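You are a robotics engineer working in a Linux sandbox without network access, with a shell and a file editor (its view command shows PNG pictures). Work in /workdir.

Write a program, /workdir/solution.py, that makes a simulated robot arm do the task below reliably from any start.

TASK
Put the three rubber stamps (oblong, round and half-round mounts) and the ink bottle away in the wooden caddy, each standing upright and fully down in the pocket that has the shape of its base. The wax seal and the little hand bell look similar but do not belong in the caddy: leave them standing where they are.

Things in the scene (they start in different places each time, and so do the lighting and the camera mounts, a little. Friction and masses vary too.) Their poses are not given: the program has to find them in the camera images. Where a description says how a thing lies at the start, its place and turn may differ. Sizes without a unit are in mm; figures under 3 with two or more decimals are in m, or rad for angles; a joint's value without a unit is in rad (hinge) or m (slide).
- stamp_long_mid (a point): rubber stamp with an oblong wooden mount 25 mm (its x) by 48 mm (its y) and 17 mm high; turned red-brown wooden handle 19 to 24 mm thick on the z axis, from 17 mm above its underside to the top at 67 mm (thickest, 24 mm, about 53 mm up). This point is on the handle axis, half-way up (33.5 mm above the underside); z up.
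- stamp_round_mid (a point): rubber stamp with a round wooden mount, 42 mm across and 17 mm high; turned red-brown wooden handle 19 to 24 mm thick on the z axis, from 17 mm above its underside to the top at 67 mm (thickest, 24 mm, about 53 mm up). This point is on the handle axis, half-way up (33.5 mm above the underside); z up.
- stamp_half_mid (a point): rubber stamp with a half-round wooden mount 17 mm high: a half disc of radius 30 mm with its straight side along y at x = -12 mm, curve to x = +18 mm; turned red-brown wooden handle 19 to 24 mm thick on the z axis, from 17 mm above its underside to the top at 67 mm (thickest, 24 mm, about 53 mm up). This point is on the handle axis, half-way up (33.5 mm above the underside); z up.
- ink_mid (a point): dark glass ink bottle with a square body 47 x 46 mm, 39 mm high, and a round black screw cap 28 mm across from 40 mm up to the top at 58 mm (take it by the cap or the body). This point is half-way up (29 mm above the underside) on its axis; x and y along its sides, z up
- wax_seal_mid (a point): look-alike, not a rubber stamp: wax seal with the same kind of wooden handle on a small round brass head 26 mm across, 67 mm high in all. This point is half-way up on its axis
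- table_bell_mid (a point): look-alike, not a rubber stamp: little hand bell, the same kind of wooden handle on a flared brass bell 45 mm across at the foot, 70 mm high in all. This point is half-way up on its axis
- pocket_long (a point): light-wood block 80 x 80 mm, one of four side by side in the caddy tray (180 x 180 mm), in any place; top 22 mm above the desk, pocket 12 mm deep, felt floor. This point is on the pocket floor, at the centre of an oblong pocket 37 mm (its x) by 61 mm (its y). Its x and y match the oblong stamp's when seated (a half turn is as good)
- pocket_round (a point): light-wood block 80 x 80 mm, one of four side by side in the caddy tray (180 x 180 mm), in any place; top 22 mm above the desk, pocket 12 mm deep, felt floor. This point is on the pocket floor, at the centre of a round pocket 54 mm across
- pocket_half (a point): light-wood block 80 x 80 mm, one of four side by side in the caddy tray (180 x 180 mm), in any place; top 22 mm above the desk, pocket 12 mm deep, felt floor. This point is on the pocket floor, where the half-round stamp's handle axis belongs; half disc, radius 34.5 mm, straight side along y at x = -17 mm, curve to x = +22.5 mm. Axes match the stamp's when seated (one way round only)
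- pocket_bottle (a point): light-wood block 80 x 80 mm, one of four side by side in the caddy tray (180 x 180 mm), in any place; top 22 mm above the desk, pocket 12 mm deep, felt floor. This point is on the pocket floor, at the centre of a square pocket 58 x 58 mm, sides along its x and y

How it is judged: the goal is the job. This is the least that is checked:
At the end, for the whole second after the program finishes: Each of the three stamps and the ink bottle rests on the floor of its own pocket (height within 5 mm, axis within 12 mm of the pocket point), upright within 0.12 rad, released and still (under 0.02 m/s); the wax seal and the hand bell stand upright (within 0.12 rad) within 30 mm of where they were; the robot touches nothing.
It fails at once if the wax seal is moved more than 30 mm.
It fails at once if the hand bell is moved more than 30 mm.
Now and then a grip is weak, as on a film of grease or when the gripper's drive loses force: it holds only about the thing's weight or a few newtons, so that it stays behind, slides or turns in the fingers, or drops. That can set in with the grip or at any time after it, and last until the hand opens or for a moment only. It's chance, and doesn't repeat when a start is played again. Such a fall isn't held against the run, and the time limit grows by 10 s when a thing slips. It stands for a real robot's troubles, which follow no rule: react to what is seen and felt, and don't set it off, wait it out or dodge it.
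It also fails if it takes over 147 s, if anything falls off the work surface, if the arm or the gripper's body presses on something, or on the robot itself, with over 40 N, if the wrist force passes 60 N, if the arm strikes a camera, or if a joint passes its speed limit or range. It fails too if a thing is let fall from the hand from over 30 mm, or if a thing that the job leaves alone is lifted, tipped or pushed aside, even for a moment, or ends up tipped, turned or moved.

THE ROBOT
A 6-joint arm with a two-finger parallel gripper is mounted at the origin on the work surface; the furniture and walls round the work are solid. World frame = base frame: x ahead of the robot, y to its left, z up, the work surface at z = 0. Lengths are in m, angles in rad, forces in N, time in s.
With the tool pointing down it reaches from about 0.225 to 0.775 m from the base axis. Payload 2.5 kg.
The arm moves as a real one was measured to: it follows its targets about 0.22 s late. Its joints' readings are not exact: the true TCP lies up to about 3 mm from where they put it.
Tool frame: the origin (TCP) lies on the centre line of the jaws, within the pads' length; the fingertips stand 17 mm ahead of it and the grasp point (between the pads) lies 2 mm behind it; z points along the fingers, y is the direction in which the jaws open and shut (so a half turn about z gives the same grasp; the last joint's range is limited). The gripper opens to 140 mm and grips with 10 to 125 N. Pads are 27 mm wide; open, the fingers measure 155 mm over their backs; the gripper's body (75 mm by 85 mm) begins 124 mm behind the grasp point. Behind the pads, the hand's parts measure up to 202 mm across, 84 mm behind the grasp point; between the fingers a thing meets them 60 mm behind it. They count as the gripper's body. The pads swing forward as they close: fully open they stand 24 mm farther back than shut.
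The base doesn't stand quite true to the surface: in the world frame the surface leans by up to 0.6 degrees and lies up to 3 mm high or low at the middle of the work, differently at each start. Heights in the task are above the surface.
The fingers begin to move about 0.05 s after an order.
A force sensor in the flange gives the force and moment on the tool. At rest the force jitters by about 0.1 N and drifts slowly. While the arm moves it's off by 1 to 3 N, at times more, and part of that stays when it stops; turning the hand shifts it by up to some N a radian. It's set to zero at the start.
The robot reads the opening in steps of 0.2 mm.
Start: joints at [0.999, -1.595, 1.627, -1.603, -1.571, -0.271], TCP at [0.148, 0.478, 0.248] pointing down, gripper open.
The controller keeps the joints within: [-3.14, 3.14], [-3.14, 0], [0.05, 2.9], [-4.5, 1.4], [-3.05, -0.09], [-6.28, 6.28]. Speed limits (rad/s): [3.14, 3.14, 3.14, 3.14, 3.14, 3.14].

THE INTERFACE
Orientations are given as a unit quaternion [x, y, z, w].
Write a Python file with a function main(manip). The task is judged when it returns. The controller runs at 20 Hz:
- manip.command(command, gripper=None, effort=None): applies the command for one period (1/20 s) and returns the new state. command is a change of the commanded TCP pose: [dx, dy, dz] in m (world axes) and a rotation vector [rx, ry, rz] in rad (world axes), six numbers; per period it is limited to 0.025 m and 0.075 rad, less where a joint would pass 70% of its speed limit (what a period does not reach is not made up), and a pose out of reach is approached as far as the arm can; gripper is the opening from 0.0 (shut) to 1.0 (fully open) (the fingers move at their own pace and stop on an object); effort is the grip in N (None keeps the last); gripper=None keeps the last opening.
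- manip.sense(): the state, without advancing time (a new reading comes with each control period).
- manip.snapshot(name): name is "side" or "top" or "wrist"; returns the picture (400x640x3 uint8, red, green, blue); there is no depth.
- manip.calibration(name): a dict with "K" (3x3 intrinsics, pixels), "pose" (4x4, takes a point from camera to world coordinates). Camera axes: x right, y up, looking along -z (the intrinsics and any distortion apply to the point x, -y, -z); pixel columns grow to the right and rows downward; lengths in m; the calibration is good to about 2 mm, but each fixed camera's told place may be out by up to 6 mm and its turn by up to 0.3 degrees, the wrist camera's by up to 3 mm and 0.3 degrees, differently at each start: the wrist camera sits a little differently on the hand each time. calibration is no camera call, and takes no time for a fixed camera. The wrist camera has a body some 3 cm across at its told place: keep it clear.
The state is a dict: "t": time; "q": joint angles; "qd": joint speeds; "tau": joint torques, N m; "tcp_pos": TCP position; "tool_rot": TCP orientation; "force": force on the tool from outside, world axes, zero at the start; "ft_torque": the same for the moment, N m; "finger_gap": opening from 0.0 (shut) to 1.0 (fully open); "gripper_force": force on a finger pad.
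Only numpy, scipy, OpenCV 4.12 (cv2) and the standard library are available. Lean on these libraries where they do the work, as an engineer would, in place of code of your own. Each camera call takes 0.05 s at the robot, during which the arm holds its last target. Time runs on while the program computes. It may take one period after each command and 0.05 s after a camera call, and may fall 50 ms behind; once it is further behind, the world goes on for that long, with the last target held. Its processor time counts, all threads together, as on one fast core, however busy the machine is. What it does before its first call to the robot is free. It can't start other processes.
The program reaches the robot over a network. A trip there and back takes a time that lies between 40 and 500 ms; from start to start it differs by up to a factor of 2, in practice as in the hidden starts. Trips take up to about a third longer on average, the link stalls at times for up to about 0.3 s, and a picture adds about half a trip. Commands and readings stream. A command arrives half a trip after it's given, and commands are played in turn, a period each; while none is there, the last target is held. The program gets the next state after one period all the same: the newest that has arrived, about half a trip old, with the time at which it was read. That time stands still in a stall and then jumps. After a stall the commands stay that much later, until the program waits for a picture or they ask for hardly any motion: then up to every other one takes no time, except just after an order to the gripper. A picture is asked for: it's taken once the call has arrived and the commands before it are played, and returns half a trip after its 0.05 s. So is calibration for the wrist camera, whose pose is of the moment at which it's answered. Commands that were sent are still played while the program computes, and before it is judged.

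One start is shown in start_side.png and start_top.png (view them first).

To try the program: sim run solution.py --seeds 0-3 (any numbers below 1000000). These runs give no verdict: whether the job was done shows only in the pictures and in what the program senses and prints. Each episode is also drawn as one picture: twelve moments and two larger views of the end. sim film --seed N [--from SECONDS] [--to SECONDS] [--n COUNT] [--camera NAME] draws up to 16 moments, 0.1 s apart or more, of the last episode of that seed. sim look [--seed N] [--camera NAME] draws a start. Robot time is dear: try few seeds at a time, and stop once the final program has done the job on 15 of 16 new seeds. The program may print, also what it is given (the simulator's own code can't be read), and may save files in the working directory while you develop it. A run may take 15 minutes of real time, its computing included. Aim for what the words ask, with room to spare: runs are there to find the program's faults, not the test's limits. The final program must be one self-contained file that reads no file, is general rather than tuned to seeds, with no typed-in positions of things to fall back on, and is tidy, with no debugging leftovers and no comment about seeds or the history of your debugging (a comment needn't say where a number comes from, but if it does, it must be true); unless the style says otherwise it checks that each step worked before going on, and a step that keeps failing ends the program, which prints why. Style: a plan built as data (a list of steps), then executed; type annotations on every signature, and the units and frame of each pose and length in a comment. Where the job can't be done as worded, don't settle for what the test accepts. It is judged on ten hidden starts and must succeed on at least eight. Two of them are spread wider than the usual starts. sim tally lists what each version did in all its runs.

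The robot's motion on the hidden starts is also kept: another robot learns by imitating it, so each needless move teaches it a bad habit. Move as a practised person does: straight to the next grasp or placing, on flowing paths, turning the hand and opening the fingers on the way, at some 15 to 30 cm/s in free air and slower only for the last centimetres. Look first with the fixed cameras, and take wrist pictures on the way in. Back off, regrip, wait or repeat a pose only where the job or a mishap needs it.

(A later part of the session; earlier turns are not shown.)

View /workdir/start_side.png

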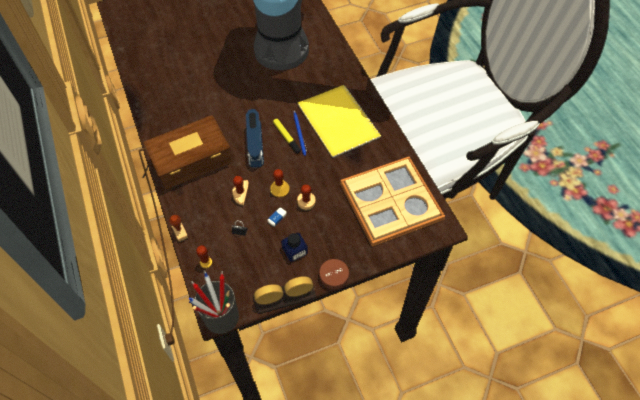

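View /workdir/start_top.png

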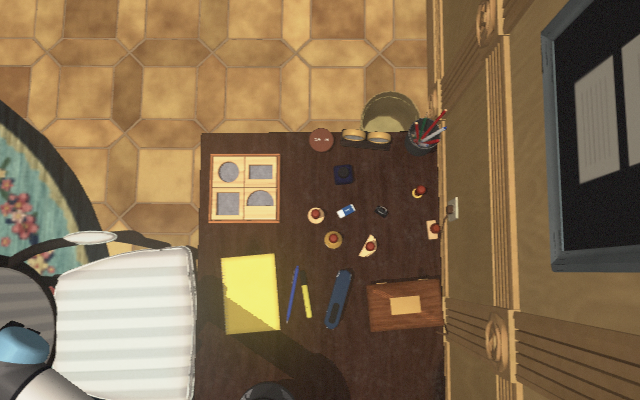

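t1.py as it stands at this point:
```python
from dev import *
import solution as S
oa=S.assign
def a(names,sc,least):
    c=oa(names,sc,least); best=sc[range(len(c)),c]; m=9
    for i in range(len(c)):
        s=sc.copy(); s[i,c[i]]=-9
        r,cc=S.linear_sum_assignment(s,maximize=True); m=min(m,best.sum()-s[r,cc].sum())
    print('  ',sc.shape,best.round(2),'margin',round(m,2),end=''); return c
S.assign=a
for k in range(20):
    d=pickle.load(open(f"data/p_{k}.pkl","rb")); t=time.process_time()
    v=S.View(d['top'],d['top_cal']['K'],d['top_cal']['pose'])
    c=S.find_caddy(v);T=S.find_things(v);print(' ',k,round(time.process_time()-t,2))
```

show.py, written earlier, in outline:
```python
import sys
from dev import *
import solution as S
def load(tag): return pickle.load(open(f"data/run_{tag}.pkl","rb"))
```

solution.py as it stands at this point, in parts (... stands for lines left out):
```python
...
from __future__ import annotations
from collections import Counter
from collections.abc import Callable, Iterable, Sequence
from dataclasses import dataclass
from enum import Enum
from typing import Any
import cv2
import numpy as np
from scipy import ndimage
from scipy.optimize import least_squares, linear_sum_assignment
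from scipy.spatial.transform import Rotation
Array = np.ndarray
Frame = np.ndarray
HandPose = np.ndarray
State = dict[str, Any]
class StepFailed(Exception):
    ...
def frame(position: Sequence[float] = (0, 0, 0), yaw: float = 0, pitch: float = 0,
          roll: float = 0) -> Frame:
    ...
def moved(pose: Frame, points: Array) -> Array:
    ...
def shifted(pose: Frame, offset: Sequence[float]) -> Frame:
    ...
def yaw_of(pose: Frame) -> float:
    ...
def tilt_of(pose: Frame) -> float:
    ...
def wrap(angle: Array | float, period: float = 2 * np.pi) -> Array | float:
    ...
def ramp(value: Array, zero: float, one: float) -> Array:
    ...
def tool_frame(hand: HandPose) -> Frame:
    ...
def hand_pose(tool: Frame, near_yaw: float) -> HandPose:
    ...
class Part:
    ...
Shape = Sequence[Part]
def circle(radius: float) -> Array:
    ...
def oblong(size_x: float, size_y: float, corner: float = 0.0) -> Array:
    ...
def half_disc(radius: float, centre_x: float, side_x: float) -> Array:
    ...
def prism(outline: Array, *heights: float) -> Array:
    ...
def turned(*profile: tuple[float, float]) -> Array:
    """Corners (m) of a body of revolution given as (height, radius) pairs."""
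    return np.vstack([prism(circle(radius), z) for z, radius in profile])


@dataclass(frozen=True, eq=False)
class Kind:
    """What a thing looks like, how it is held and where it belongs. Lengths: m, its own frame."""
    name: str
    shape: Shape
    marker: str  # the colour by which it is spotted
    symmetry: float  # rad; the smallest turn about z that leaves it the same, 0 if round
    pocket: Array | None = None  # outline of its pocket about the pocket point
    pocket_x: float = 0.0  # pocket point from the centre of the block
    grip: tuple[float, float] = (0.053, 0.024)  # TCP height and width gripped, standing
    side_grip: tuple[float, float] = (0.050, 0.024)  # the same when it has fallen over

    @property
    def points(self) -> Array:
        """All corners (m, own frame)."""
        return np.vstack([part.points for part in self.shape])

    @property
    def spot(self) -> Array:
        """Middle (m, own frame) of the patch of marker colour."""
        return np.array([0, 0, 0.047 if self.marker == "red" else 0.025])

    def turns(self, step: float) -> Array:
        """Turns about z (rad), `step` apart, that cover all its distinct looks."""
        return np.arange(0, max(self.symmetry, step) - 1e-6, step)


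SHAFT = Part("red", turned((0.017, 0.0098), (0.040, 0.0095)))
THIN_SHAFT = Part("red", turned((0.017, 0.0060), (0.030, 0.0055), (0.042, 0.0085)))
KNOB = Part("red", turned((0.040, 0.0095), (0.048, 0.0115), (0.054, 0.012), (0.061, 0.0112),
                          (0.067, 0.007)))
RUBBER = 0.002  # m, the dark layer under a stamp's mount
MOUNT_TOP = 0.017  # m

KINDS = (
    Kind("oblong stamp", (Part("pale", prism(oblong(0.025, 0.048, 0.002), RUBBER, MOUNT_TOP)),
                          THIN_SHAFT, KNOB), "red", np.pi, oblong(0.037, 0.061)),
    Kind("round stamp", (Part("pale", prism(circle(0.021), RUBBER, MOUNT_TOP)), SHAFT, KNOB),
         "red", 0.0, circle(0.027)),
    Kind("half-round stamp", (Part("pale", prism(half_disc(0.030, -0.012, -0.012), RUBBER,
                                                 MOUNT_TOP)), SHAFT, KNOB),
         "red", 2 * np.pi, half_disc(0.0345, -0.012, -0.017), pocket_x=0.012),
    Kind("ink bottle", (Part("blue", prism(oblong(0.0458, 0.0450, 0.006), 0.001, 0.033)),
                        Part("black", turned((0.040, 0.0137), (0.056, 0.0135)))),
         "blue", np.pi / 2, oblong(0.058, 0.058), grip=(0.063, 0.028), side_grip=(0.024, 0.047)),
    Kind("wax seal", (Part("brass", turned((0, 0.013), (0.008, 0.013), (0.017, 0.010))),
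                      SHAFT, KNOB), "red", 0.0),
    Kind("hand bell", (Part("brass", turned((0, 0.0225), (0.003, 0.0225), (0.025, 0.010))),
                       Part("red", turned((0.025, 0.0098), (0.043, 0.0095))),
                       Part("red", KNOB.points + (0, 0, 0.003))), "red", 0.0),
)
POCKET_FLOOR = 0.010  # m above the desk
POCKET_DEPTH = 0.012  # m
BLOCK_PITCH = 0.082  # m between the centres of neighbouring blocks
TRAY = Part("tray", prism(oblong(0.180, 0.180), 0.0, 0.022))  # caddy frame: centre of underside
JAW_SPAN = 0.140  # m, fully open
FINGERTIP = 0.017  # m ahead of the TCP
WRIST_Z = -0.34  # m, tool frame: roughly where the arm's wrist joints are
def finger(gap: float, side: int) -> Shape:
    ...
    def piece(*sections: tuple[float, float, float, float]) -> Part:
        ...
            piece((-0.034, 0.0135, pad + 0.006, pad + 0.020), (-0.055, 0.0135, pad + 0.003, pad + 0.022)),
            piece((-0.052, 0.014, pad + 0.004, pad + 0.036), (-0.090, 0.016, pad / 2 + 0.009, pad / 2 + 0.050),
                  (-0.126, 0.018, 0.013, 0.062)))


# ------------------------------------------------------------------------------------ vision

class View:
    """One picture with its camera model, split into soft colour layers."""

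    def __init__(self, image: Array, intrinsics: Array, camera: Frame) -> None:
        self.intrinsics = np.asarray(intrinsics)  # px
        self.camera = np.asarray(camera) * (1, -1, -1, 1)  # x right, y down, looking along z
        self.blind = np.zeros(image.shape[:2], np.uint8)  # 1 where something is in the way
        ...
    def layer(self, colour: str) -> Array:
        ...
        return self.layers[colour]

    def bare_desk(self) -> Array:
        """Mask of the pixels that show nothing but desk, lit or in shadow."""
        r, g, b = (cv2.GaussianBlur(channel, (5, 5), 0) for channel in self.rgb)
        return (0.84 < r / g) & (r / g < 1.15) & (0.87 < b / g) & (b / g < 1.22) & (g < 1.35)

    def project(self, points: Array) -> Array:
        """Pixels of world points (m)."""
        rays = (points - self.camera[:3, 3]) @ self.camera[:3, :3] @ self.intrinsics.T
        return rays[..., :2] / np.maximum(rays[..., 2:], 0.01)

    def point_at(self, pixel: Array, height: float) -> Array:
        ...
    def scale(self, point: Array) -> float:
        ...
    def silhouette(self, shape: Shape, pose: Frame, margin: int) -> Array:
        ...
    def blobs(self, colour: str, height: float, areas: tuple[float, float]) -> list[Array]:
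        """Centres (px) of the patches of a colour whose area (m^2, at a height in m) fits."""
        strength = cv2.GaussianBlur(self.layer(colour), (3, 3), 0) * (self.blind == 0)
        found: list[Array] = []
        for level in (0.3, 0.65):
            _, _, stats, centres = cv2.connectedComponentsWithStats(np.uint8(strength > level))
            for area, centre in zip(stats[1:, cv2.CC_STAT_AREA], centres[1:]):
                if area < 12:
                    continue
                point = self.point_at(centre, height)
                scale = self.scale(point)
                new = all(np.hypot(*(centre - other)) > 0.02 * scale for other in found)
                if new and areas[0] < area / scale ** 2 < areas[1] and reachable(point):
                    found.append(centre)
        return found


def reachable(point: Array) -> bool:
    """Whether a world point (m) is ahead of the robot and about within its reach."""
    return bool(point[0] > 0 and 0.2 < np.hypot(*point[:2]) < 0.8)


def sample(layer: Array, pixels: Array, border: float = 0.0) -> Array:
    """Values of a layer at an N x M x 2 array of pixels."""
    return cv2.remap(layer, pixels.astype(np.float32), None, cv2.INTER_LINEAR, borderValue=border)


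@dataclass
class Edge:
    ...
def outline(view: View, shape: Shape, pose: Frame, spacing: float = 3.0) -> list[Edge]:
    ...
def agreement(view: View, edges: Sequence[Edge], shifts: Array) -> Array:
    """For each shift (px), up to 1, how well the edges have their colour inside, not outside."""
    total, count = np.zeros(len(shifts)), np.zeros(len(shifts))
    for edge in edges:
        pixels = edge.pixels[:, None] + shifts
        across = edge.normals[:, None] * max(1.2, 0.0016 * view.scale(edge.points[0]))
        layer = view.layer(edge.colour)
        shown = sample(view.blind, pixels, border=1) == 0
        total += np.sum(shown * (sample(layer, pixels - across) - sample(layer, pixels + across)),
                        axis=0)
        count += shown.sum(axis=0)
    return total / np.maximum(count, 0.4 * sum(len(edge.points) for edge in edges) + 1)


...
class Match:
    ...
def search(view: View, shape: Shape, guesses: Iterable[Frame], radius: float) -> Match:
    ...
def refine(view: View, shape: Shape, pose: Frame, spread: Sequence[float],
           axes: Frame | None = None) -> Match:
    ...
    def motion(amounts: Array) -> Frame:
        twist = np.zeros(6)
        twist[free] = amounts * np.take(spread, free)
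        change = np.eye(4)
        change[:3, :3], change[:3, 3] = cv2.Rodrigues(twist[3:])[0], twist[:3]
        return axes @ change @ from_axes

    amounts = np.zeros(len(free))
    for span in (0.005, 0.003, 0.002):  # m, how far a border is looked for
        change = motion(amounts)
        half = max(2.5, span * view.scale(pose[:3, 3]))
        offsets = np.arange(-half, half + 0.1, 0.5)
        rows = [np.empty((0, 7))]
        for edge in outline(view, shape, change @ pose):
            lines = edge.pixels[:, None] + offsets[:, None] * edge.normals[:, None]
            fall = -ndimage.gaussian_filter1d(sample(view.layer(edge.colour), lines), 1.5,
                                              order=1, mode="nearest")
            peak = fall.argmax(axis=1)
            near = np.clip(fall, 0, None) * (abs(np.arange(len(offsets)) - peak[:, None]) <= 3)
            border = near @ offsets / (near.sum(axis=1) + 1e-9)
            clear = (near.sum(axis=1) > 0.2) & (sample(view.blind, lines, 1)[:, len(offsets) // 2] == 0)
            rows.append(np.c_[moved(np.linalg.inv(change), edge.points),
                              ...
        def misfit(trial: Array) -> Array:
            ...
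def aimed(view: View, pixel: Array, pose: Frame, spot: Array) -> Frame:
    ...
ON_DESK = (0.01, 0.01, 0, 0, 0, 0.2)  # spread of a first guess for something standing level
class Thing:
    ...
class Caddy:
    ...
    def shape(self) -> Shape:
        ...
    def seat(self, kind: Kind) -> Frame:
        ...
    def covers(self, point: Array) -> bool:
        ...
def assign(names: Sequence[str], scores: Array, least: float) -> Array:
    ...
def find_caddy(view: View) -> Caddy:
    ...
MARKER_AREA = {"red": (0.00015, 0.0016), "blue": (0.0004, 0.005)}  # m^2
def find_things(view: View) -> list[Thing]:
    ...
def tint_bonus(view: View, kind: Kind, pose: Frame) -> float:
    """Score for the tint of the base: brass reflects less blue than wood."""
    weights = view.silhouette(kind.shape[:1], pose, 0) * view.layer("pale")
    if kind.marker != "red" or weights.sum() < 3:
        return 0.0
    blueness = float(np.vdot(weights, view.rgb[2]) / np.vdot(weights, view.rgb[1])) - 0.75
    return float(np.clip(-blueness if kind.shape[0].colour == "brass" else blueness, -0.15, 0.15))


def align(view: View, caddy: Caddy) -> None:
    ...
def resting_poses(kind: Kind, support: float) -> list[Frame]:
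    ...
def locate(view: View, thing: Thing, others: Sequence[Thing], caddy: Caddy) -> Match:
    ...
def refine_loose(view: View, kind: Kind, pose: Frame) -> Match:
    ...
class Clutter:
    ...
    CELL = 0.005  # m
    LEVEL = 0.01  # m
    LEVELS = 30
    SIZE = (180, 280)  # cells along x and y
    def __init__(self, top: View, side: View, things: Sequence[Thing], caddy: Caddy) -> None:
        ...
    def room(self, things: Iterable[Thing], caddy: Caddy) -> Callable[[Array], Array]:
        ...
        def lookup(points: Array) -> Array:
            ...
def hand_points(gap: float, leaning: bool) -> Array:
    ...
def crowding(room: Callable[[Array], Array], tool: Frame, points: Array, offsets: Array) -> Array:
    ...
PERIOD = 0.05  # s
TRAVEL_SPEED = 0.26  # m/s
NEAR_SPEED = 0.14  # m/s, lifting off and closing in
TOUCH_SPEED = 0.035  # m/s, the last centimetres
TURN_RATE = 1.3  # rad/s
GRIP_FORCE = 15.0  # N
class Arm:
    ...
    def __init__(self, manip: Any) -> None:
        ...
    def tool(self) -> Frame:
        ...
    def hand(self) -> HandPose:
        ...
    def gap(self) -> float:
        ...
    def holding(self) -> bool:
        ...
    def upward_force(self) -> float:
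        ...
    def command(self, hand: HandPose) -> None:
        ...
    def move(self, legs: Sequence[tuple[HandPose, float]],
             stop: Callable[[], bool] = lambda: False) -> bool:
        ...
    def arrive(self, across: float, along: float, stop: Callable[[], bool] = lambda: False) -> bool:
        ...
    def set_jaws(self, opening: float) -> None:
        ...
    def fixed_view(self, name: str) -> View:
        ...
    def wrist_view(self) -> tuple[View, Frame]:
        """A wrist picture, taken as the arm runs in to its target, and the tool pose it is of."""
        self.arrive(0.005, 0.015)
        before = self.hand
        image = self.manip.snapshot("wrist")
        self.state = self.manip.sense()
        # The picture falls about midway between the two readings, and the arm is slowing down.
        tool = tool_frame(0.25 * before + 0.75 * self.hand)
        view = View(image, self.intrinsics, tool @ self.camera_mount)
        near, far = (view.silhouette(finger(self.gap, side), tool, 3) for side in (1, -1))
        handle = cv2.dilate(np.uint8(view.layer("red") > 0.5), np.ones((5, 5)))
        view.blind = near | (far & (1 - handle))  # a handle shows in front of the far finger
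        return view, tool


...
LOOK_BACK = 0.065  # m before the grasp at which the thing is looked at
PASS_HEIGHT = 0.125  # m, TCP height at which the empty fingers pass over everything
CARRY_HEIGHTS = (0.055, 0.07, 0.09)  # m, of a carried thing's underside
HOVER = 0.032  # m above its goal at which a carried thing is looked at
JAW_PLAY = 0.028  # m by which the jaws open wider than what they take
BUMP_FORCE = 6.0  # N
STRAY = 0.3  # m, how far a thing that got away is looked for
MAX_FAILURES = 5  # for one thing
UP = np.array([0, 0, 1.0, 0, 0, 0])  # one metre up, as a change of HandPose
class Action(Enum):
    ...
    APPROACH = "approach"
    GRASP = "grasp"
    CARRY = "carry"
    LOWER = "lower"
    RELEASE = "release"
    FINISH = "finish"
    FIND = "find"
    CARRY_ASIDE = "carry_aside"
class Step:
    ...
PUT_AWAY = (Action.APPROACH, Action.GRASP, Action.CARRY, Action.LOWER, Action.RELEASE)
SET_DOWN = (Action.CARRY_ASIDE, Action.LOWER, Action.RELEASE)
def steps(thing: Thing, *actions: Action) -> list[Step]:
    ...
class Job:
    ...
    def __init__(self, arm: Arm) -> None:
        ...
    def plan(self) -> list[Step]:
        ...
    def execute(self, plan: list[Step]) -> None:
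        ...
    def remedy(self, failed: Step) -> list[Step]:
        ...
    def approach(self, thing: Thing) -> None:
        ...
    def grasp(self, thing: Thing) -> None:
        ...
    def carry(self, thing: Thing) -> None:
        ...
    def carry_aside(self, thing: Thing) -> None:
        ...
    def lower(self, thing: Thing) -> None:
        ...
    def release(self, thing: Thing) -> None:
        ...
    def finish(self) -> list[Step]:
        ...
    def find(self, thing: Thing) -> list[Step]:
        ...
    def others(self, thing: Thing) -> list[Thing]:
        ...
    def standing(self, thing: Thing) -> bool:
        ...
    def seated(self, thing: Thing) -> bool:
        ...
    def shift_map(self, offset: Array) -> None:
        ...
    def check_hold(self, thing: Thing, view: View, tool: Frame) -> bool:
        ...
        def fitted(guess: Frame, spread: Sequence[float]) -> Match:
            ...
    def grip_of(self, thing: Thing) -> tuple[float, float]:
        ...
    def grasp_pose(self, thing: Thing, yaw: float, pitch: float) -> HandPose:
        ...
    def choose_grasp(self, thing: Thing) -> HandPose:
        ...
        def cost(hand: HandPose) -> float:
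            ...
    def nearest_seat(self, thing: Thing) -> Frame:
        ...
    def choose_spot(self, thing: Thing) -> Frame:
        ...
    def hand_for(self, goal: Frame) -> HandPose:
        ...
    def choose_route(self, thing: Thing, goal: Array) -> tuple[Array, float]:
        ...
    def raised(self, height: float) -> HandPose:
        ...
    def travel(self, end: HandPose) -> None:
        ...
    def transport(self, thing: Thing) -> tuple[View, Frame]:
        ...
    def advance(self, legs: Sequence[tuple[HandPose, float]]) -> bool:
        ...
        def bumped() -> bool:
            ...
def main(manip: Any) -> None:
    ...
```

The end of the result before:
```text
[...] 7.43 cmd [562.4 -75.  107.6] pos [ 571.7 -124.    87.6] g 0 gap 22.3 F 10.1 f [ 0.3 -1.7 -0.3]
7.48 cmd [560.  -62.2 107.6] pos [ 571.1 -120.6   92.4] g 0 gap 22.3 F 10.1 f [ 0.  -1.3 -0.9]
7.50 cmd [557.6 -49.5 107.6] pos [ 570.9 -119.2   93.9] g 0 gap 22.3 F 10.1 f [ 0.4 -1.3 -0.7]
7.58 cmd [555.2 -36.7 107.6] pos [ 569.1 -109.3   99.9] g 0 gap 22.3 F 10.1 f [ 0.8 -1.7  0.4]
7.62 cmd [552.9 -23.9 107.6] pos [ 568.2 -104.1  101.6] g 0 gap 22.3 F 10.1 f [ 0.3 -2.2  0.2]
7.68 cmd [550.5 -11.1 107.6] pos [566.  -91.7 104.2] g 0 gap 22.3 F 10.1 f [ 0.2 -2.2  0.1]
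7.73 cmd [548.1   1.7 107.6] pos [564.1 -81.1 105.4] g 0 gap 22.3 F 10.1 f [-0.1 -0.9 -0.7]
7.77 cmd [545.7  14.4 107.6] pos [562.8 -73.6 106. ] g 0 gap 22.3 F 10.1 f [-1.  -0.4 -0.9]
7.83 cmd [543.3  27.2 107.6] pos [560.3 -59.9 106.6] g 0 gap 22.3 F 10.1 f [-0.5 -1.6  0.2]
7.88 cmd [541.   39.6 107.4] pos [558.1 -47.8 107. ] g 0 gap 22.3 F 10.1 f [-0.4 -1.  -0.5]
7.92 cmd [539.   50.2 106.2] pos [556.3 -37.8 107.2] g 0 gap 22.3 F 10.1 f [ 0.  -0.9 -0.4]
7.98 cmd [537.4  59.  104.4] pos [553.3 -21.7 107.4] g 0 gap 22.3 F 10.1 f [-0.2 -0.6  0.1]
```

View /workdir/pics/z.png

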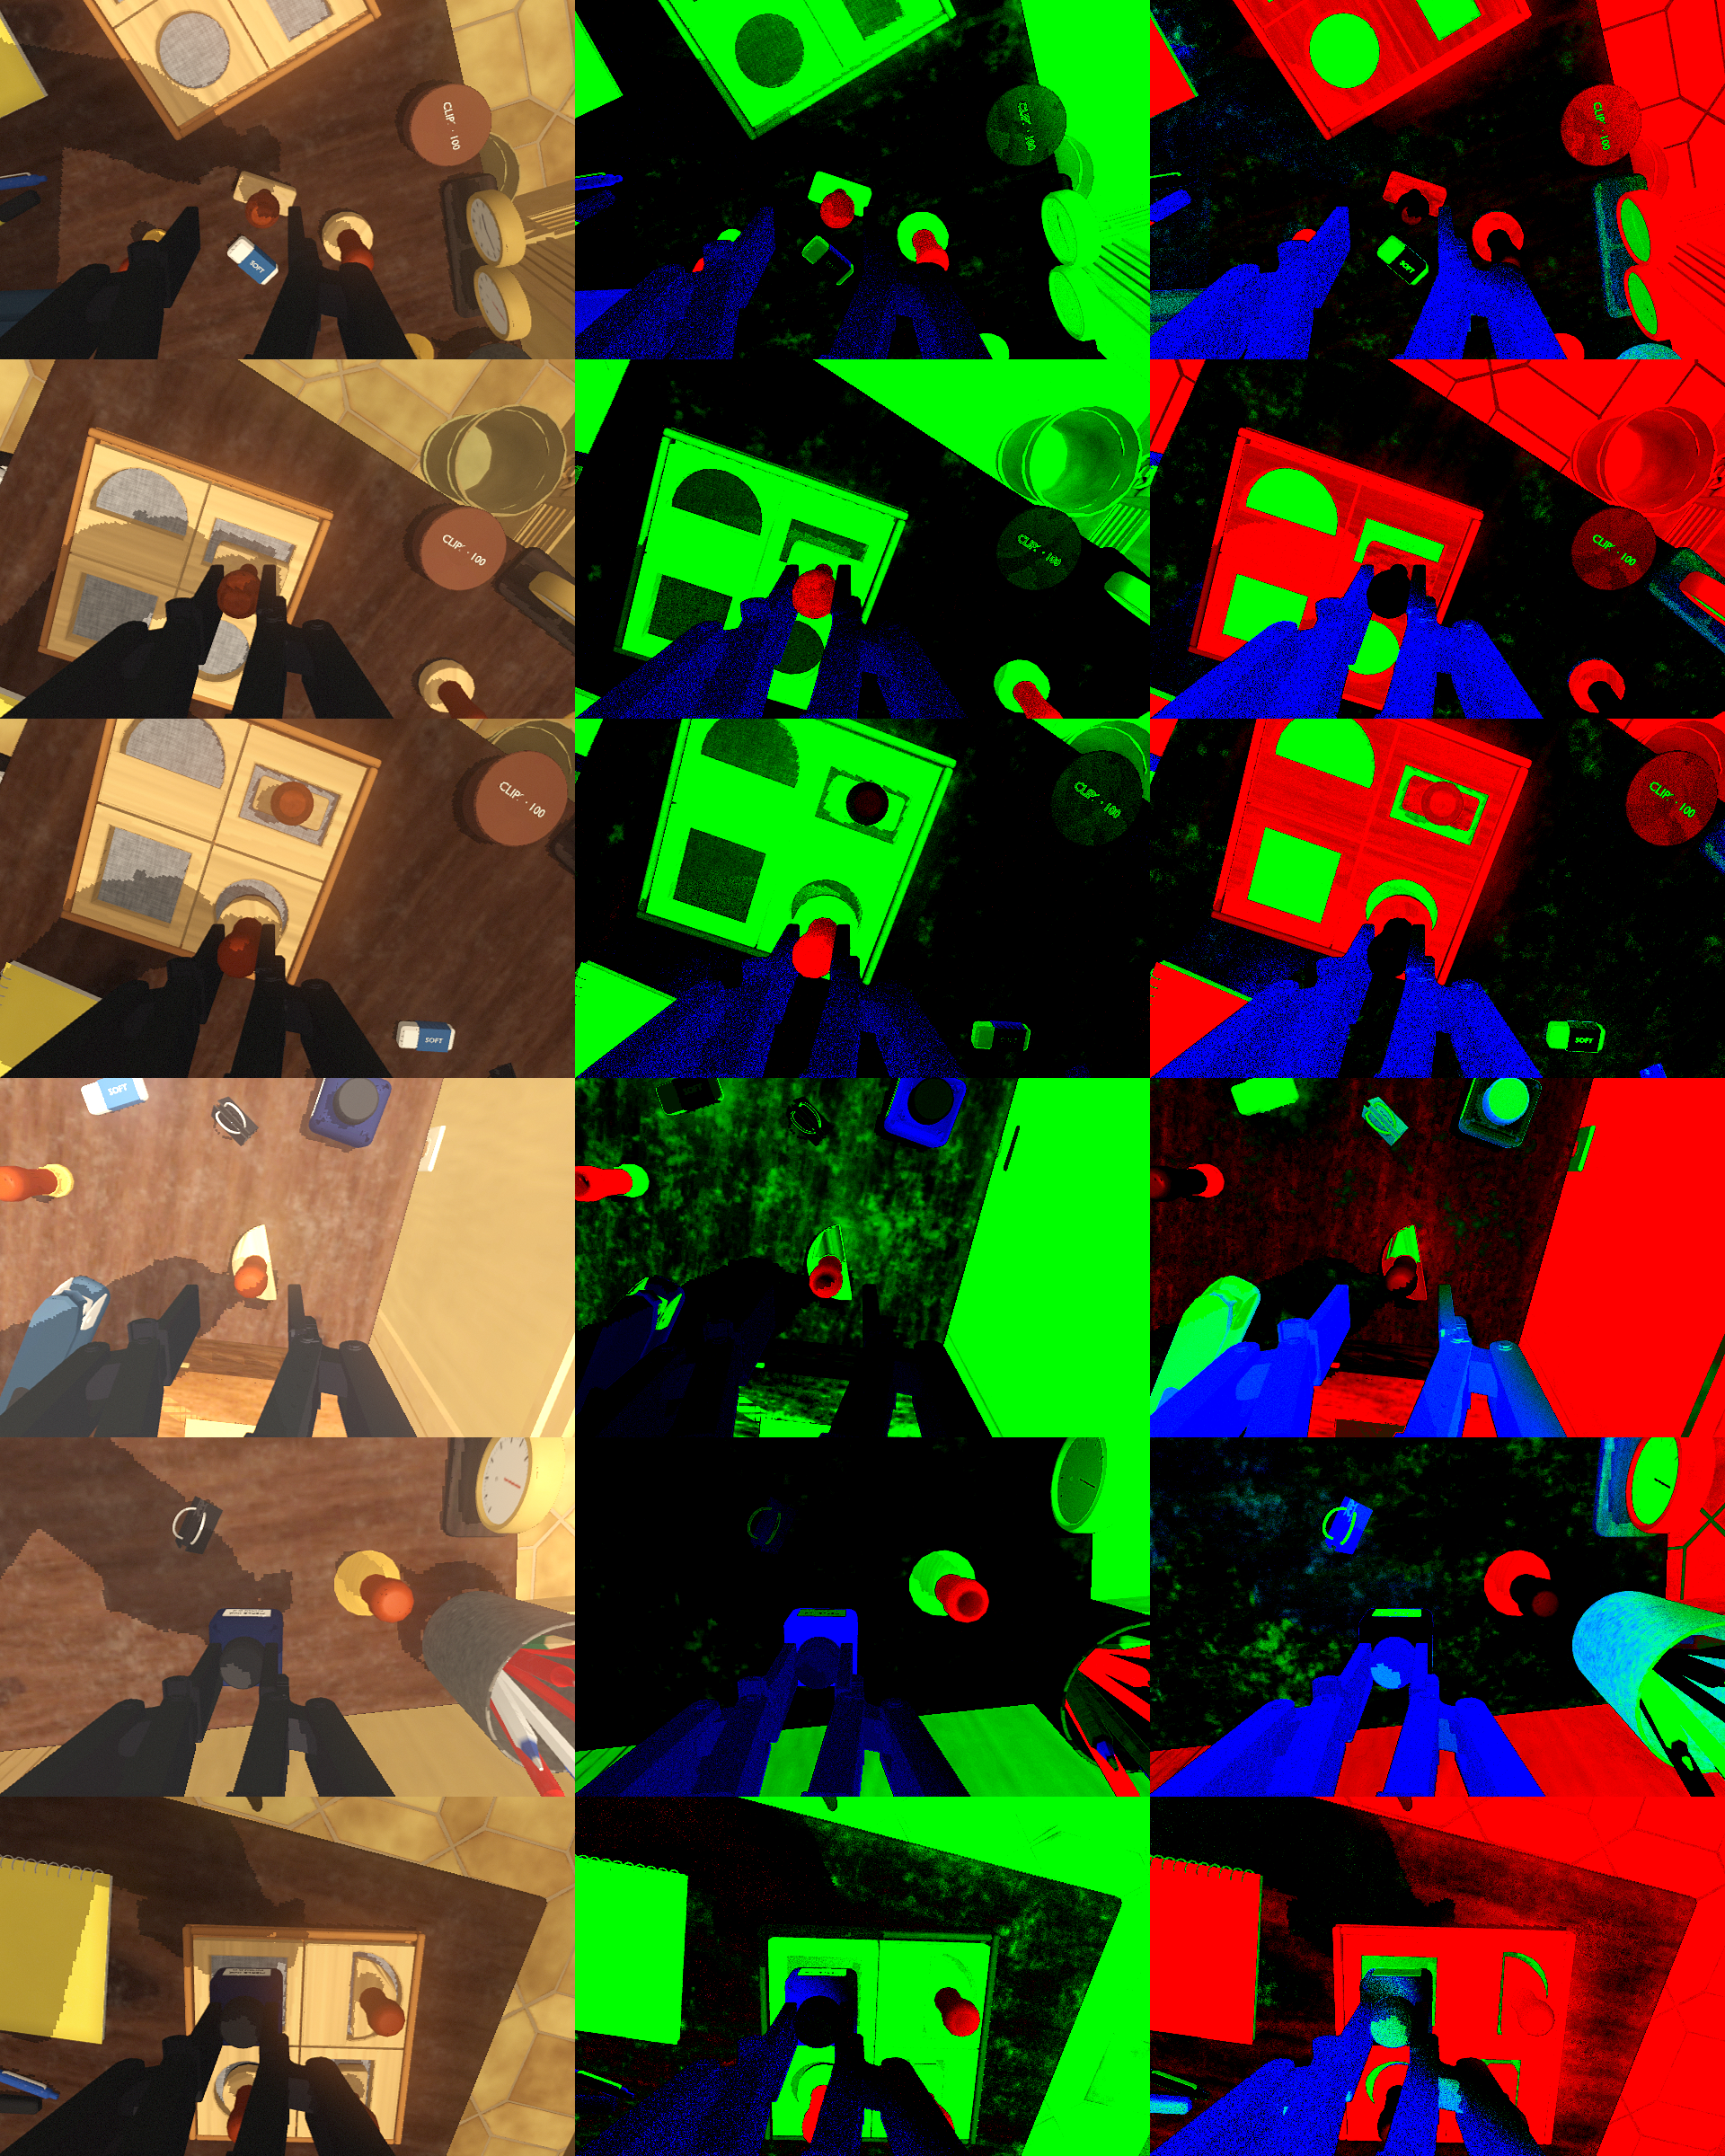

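```bash
cd /workdir; python3 - <<'E'
s=open('solution.py').read()
a=s.index("class View:");b=s.index("    def project(self")
s=s[:a]+'''# How a part of each colour differs from what may lie beside it, as weights on the step in
# (log red, log green, log blue) across its border. A clear border makes one row come to 1 or more.
CONTRASTS = {
    "red": [(4.0, -2.5, -1.5)],
    "pale": [(-2.4, 4.3, -1.2), (2.8, 0.0, -2.8)],  # against the desk; against felt
    "brass": [(-2.0, 4.0, -1.4)],
    "tray": [(0.0, 2.5, -1.8)],
    "felt": [(-3.3, 0.0, 3.3)],
    "blue": [(-2.0, 0.0, 2.0), (0.0, -0.8, 0.0)],  # against the desk; against the caddy
    "black": [(0.0, 3.0, -3.0), (-3.0, 3.0, 0.0), (0.0, -0.8, 0.0)],  # glass; desk; caddy
}


class View:
    """One picture with its camera model."""

    def __init__(self, image: Array, intrinsics: Array, camera: Frame) -> None:
        self.intrinsics = np.asarray(intrinsics)  # px
        self.camera = np.asarray(camera) * (1, -1, -1, 1)  # x right, y down, looking along z
        self.blind = np.zeros(image.shape[:2], np.uint8)  # 1 where something is in the way
        # Colours are taken relative to the brown desk, which cancels exposure and tint.
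        samples = image[::5, ::5].reshape(-1, 3).astype(np.float32)
        r, g, b = samples.T
        brown = (g > 0.52 * r) & (g < 0.78 * r) & (b > 0.65 * g) & (b < g) & (r < 240)
        desk = np.median(samples[brown] if brown.any() else samples, axis=0)
        table = np.log((np.arange(256)[:, None] + 4) / (desk + 4)).astype(np.float32)
        self.logs = cv2.GaussianBlur(cv2.LUT(image, table[None]), (3, 3), 0.7)

    def colours(self) -> tuple[Array, Array, Array]:
        """For each pixel red / green, blue / green and green; all are 1 on the lit desk."""
        r, g, b = cv2.split(self.logs)
        return cv2.exp(r - g), cv2.exp(b - g), cv2.exp(g)

    def strength(self, colour: str) -> Array:
        """For each pixel, from 0 to 1, how much it looks like a handle, ink or felt."""
        red, blue, light = self.colours()
        if colour == "red":
            return ramp(red, 1.05, 1.5) * ramp(light, 0.4, 0.6)
        if colour == "blue":
            return ramp(blue, 1.25, 1.75) * ramp(light, 1.4, 1.1)
        return (ramp(blue, 0.95, 1.25) * ramp(blue, 1.8, 1.55) * ramp(red, 0.98, 0.88)
                * ramp(light, 0.7, 1.1))

    def bare_desk(self) -> Array:
        """Mask of the pixels that show nothing but desk, lit or in shadow."""
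        red, blue, light = (cv2.blur(ratio, (3, 3)) for ratio in self.colours())
        return (0.84 < red) & (red < 1.15) & (0.87 < blue) & (blue < 1.22) & (light < 1.35)

    def contrast(self, colour: str, inside: Array, outside: Array) -> Array:
        """How clearly pairs of pixels (N x M x 2) lie in and out of a part of this colour."""
        step = sample(self.logs, inside) - sample(self.logs, outside)
        return np.maximum.reduce([step @ np.float32(weights) for weights in CONTRASTS[colour]])

'''+s[b:]
s=s.replace('''cv2.GaussianBlur(self.layer(colour), (3, 3), 0) * (self.blind == 0)''','''cv2.blur(self.strength(colour), (3, 3)) * (self.blind == 0)''')
s=s.replace("for level in (0.3, 0.65):","for level in (0.2, 0.4, 0.7):")
s=s.replace('''        layer = view.layer(edge.colour)
        shown = sample(view.blind, pixels, border=1) == 0
        total += np.sum(shown * (sample(layer, pixels - across) - sample(layer, pixels + across)),
                        axis=0)
''','''        shown = sample(view.blind, pixels, border=1) == 0
        contrast = view.contrast(edge.colour, pixels - across, pixels + across)
        total += np.sum(shown * ramp(contrast, 0.2, 1.0), axis=0)
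''')
s=s.replace("how well the edges have their colour inside, not outside","how much of the edges lies on borders of their colour")
a=s.index("            fall = -ndimage.gaussian_filter1d");b=s.index("            rows.append(np.c_[moved(np.linalg.inv(change)")
s=s[:a]+'''            across = edge.normals[:, None]
            steps = view.contrast(edge.colour, lines - across, lines + across)
            peak = (steps * (1 - 0.5 * (offsets / half) ** 2)).argmax(axis=1)
            height = steps[np.arange(len(steps)), peak]
            near = (np.clip(steps - 0.5 * height[:, None], 0, None)
                    * (abs(offsets - offsets[peak, None]) <= 2))
            border = near @ offsets / (near.sum(axis=1) + 1e-9)
            clear = (height > 0.45) & (sample(view.blind, edge.pixels[None], border=1)[0] == 0)
'''+s[b:]
s=s.replace("half = max(2.5, span * view.scale(pose[:3, 3]))","half = max(3.0, round(span * view.scale(pose[:3, 3])))")
a=s.index('    weights = view.silhouette(kind.shape[:1], pose, 0) * view.layer("pale")');b=s.index("    return float(np.clip(-blueness")
s=s[:a]+'''    red, blue, light = view.colours()
    base = (view.silhouette(kind.shape[:1], pose, 0) > 0) & (light > 1.5) & (red < 1.05)
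    if kind.marker != "red" or not base.any():
        return 0.0
    blueness = np.median(blue[base]) - 0.75
'''+s[b:]
s=s.replace('view.layer("red") > 0.5','view.strength("red") > 0.3')
s=s.replace('''"""Values of a layer at an N x M x 2 array of pixels."""''','''"""Values of an image at an N x M x 2 array of pixels."""''').replace("def sample(layer: Array","def sample(image: Array").replace("cv2.remap(layer,","cv2.remap(image,")
s=s.replace("oblong(0.025, 0.048, 0.002)","oblong(0.0225, 0.0465, 0.002)")
open('solution.py','w').write(s)
E
python3 t1.py
cat > calib.py <<'E'
from show import *
from scipy.optimize import least_squares
np.set_printoptions(precision=2)
def borders(v,sh,pose):
    rows=[];offsets=np.arange(-4,4.1,.5)
    for e in S.outline(v,sh,pose,2):
        lines=e.pixels[:,None]+offsets[:,None]*e.normals[:,None];ac=e.normals[:,None]
        st=v.contrast(e.colour,lines-ac,lines+ac);peak=(st*(1-.5*(offsets/4)**2)).argmax(1);h=st[np.arange(len(st)),peak]
        near=np.clip(st-.5*h[:,None],0,None)*(abs(offsets-offsets[peak,None])<=2);b=near@offsets/(near.sum(1)+1e-9)
        ok=(h>.45)&(S.sample(v.blind,e.pixels[None],1)[0]==0)
        loc=S.moved(np.linalg.inv(pose),e.points)
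        for p,bb in zip(loc[ok],b[ok]): rows.append((e.colour,p,bb/v.scale(S.moved(pose,p))*1000))
    return rows
from collections import defaultdict
R=defaultdict(list)
for tag in sys.argv[1:]:
    L=load(tag);seen=set();cz=[]
    for f in L['fits']:
        if f['shape'][0][0]=='tray':
            p,v=view(L,f);m=S.refine(v,[S.Part(*x) for x in f['shape']],f['pose'],(.01,.01,.005,.005,.005,.05));cz.append(m.pose[2,3]);print('   caddy',m.pose[:3,3]*1000,round(m.score,2),np.degrees(m.pose[:2,2]))
    z=np.mean(cz)
    for f in L['fits']:
        act,name=f['step'].split(' ',1)
        if f['pic'] in seen or act not in('approach','grasp','release'): continue
        seen.add(f['pic']);p,v=view(L,f);k=[k for k in S.KINDS if k.name==name][0];sh=k.shape
        zz=z+(.01 if act=='release' and f['pose'][2,3]>z+.006 else 0)
        pose=S.aimed(v,v.project(S.moved(f['pose'],(0,0,.03))),S.frame((*f['pose'][:2,3],zz),S.yaw_of(f['pose'])),np.array([0,0,.03]))
        pose=S.refine(v,sh,pose,(.01,.01,0,0,0,.2)).pose
        m=S.refine(v,sh,pose,(.01,.01,.03,0,0,.2))
        print(tag,f['step'],'dz %.1f'%((m.pose[2,3]-zz)*1000),'score %.2f'%m.score)
        for c,p,b in borders(v,sh,pose):
            side=''
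            if name[0]=='o' and c=='pale': side='x' if abs(p[0])/.0112>abs(p[1])/.0232 else 'y'
            if name[0]=='h' and c=='pale': side='flat' if p[0]<-.0115 else 'arc'
            R[name,c,side,int(round(p[2]/.003))*3].append(b)
for k in sorted(R):
    if len(R[k])>25: print(k,len(R[k]),np.percentile(R[k],[25,50,75]))
E
python3 calib.py 0 1 2
```

```text
   (4, 9) [0.97 1.   1.   1.  ] margin 0.5   (5, 8) [0.99 1.05 1.01 0.95 1.06] margin 0.24   (1, 3) [0.99] margin 0.71  0 0.6
   (4, 9) [0.94 1.   0.99 0.96] margin 0.52   (5, 9) [1.05 1.03 1.04 0.95 0.95] margin 0.31   (1, 6) [0.97] margin 0.53  1 0.6
   (4, 13) [0.97 1.   0.99 0.93] margin 0.51   (5, 10) [1.07 1.07 1.08 0.99 1.01] margin 0.3   (1, 4) [0.97] margin 0.68  2 0.66
   (4, 10) [0.95 1.   0.97 0.93] margin 0.5   (5, 9) [1.06 1.11 1.11 0.92 1.03] margin 0.33   (1, 4) [0.99] margin 0.7  3 0.59
   (4, 12) [0.83 0.93 0.9  0.84] margin 0.48   (5, 12) [1.09 1.14 1.07 1.   1.09] margin 0.39   (1, 4) [0.97] margin 0.59  4 0.76
   (4, 10) [0.64 0.71 0.64 0.65] margin 0.3   (5, 9) [1.1  1.14 1.15 1.04 1.03] margin 0.33   (1, 7) [1.] margin 0.56  5 0.64
   (4, 10) [0.72 0.88 0.79 0.68] margin 0.45   (5, 18) [1.08 1.13 1.08 0.78 0.85] margin 0.36   (1, 6) [0.88] margin 0.48  6 0.96
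   (4, 9) [0.85 1.   0.9  0.85] margin 0.4   (5, 13) [1.01 1.09 1.1  1.01 1.09] margin 0.45   (1, 8) [0.97] margin 0.51  7 0.79
   (4, 8) [0.51 0.71 0.74 0.7 ] margin 0.3   (5, 10) [1.05 1.11 1.06 1.03 1.05] margin 0.38   (1, 5) [0.99] margin 0.52  8 0.61
   (4, 7) [0.81 0.96 0.84 0.81] margin 0.43   (5, 8) [1.08 1.11 1.1  0.99 1.01] margin 0.34   (1, 5) [1.] margin 0.56  9 0.53
   (4, 10) [0.94 1.   0.97 0.96] margin 0.49   (5, 8) [1.09 1.05 1.11 1.01 0.99] margin 0.41   (1, 6) [0.88] margin 0.55  10 0.56
   (4, 12) [0.96 1.   0.99 0.97] margin 0.49   (5, 12) [1.09 1.08 1.07 0.98 1.05] margin 0.32   (1, 5) [0.97] margin 0.54  11 0.77
   (4, 10) [0.94 1.   0.94 0.88] margin 0.42   (5, 12) [1.1  1.12 1.08 1.   1.01] margin 0.36   (1, 5) [0.99] margin 0.56  12 0.76
   (4, 10) [0.88 1.   0.94 0.89] margin 0.4   (5, 8) [1.05 1.14 1.1  0.86 0.9 ] margin 0.37   (1, 3) [0.9] margin 0.62  13 0.54
   (4, 7) [0.95 1.   0.97 0.95] margin 0.42   (5, 8) [0.98 1.07 1.07 1.04 1.06] margin 0.21   (1, 3) [0.98] margin 0.68  14 0.51
   (4, 10) [0.8  0.9  0.81 0.79] margin 0.48   (5, 11) [1.   1.11 1.11 0.97 0.77] margin 0.27   (1, 7) [0.97] margin 0.66  15 0.71
   (4, 11) [0.95 1.   0.92 0.93] margin 0.41   (5, 15) [1.09 1.08 1.08 1.02 1.06] margin 0.32   (1, 5) [0.96] margin 0.52  16 0.88
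   (4, 9) [0.92 1.   0.98 0.91] margin 0.54   (5, 7) [1.03 1.08 1.06 0.91 0.98] margin 0.47   (1, 2) [0.83] margin 0.53  17 0.47
   (4, 12) [0.99 1.   0.99 0.96] margin 0.48   (5, 10) [1.03 1.06 1.06 1.05 1.05] margin 0.29   (1, 3) [0.96] margin 0.69  18 0.67
   (4, 8) [0.98 1.   0.99 0.98] margin 0.48   (5, 9) [1.05 1.14 1.1  0.99 0.98] margin 0.3   (1, 3) [0.92] margin 0.63  19 0.56
   caddy [570.4   15.24   2.32] 0.94 [-0.26 -0.48]
   caddy [569.6   14.55   0.37] 0.95 [ 0.01 -0.53]
   caddy [568.82  14.26   1.64] 0.99 [-0.64 -0.56]
   caddy [568.71  13.93   0.8 ] 0.94 [-0.62 -0.7 ]
0 approach half-round stamp dz 4.4 score 1.00
0 grasp half-round stamp dz 4.5 score 1.00
0 release half-round stamp dz 4.4 score 0.91
0 approach ink bottle dz 1.1 score 0.98
0 grasp ink bottle dz 2.4 score 0.94
0 release ink bottle dz 2.3 score 1.00
0 approach round stamp dz -0.4 score 0.99
0 grasp round stamp dz 1.7 score 0.98
0 release round stamp dz 2.3 score 0.96
0 approach oblong stamp dz 7.7 score 0.98
0 grasp oblong stamp dz 4.6 score 0.98
0 release oblong stamp dz 7.6 score 1.00
   caddy [543.94  36.25  -3.22] 0.79 [0.13 0.18]
   caddy [544.45  36.96  -3.11] 0.87 [0.01 0.56]
   caddy [549.07  38.24  -4.07] 0.85 [-0.07  0.24]
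1 approach oblong stamp dz 8.0 score 0.99
1 grasp oblong stamp dz 7.0 score 0.97
1 release oblong stamp dz 5.6 score 0.99
1 approach round stamp dz -1.1 score 1.00
1 grasp round stamp dz 3.4 score 0.98
1 release round stamp dz 2.1 score 1.00
1 approach half-round stamp dz 6.7 score 0.93
1 grasp half-round stamp dz 7.9 score 0.88
1 release half-round stamp dz 4.7 score 0.92
1 approach ink bottle dz 4.5 score 0.97
1 grasp ink bottle dz 4.6 score 0.93
1 release ink bottle dz 4.2 score 0.98
1 approach ink bottle dz 3.2 score 0.97
1 grasp ink bottle dz 3.9 score 0.97
1 approach ink bottle dz 3.3 score 0.98
1 grasp ink bottle dz 3.9 score 0.96
1 release ink bottle dz 4.2 score 0.99
1 approach ink bottle dz 4.6 score 0.97
1 grasp ink bottle dz 4.1 score 0.96
   caddy [568.44  26.79  -3.03] 0.98 [-0.42 -0.42]
2 approach round stamp dz 1.6 score 1.00
2 grasp round stamp dz 3.0 score 1.00
2 release round stamp dz 3.5 score 0.95
2 approach oblong stamp dz 8.0 score 0.99
2 approach oblong stamp dz 6.7 score 0.99
2 approach oblong stamp dz 6.9 score 0.99
2 approach oblong stamp dz 7.8 score 0.99
2 approach oblong stamp dz 5.8 score 0.99
('half-round stamp', 'pale', 'arc', 3) 110 [0.3  0.45 0.61]
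('half-round stamp', 'pale', 'arc', 18) 111 [0.08 0.26 0.42]
('half-round stamp', 'pale', 'flat', 3) 227 [0.25 0.48 0.77]
('half-round stamp', 'red', '', 18) 130 [-0.1   0.01  0.1 ]
('half-round stamp', 'red', '', 48) 31 [-0.41 -0.25 -0.12]
('half-round stamp', 'red', '', 54) 70 [-0.19  0.02  0.2 ]
('half-round stamp', 'red', '', 60) 171 [0.19 0.34 0.49]
('ink bottle', 'black', '', 39) 369 [0.01 0.11 0.23]
('ink bottle', 'black', '', 57) 379 [0.32 0.51 0.65]
('ink bottle', 'blue', '', 0) 564 [-0.08  0.03  0.31]
('ink bottle', 'blue', '', 33) 705 [-0.18  0.18  0.52]
('oblong stamp', 'pale', 'x', 3) 322 [-0.08 -0.    0.16]
('oblong stamp', 'pale', 'x', 18) 132 [-0.28 -0.18  0.13]
('oblong stamp', 'pale', 'y', 3) 72 [0.27 0.38 0.49]
('oblong stamp', 'pale', 'y', 18) 202 [0.68 0.93 1.12]
('oblong stamp', 'red', '', 18) 110 [-0.24  0.    0.17]
('oblong stamp', 'red', '', 48) 126 [0.5  0.61 0.76]
('oblong stamp', 'red', '', 54) 129 [0.24 0.4  0.65]
('oblong stamp', 'red', '', 60) 288 [0.35 0.55 0.87]
('round stamp', 'pale', '', 3) 376 [0.01 0.16 0.29]
('round stamp', 'pale', '', 18) 206 [-0.37 -0.14  0.08]
('round stamp', 'red', '', 18) 199 [-0.07  0.04  0.14]
('round stamp', 'red', '', 48) 55 [-0.43 -0.35 -0.21]
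('round stamp', 'red', '', 54) 95 [-0.29 -0.09  0.08]
('round stamp', 'red', '', 60) 250 [0.11 0.34 0.55]
```

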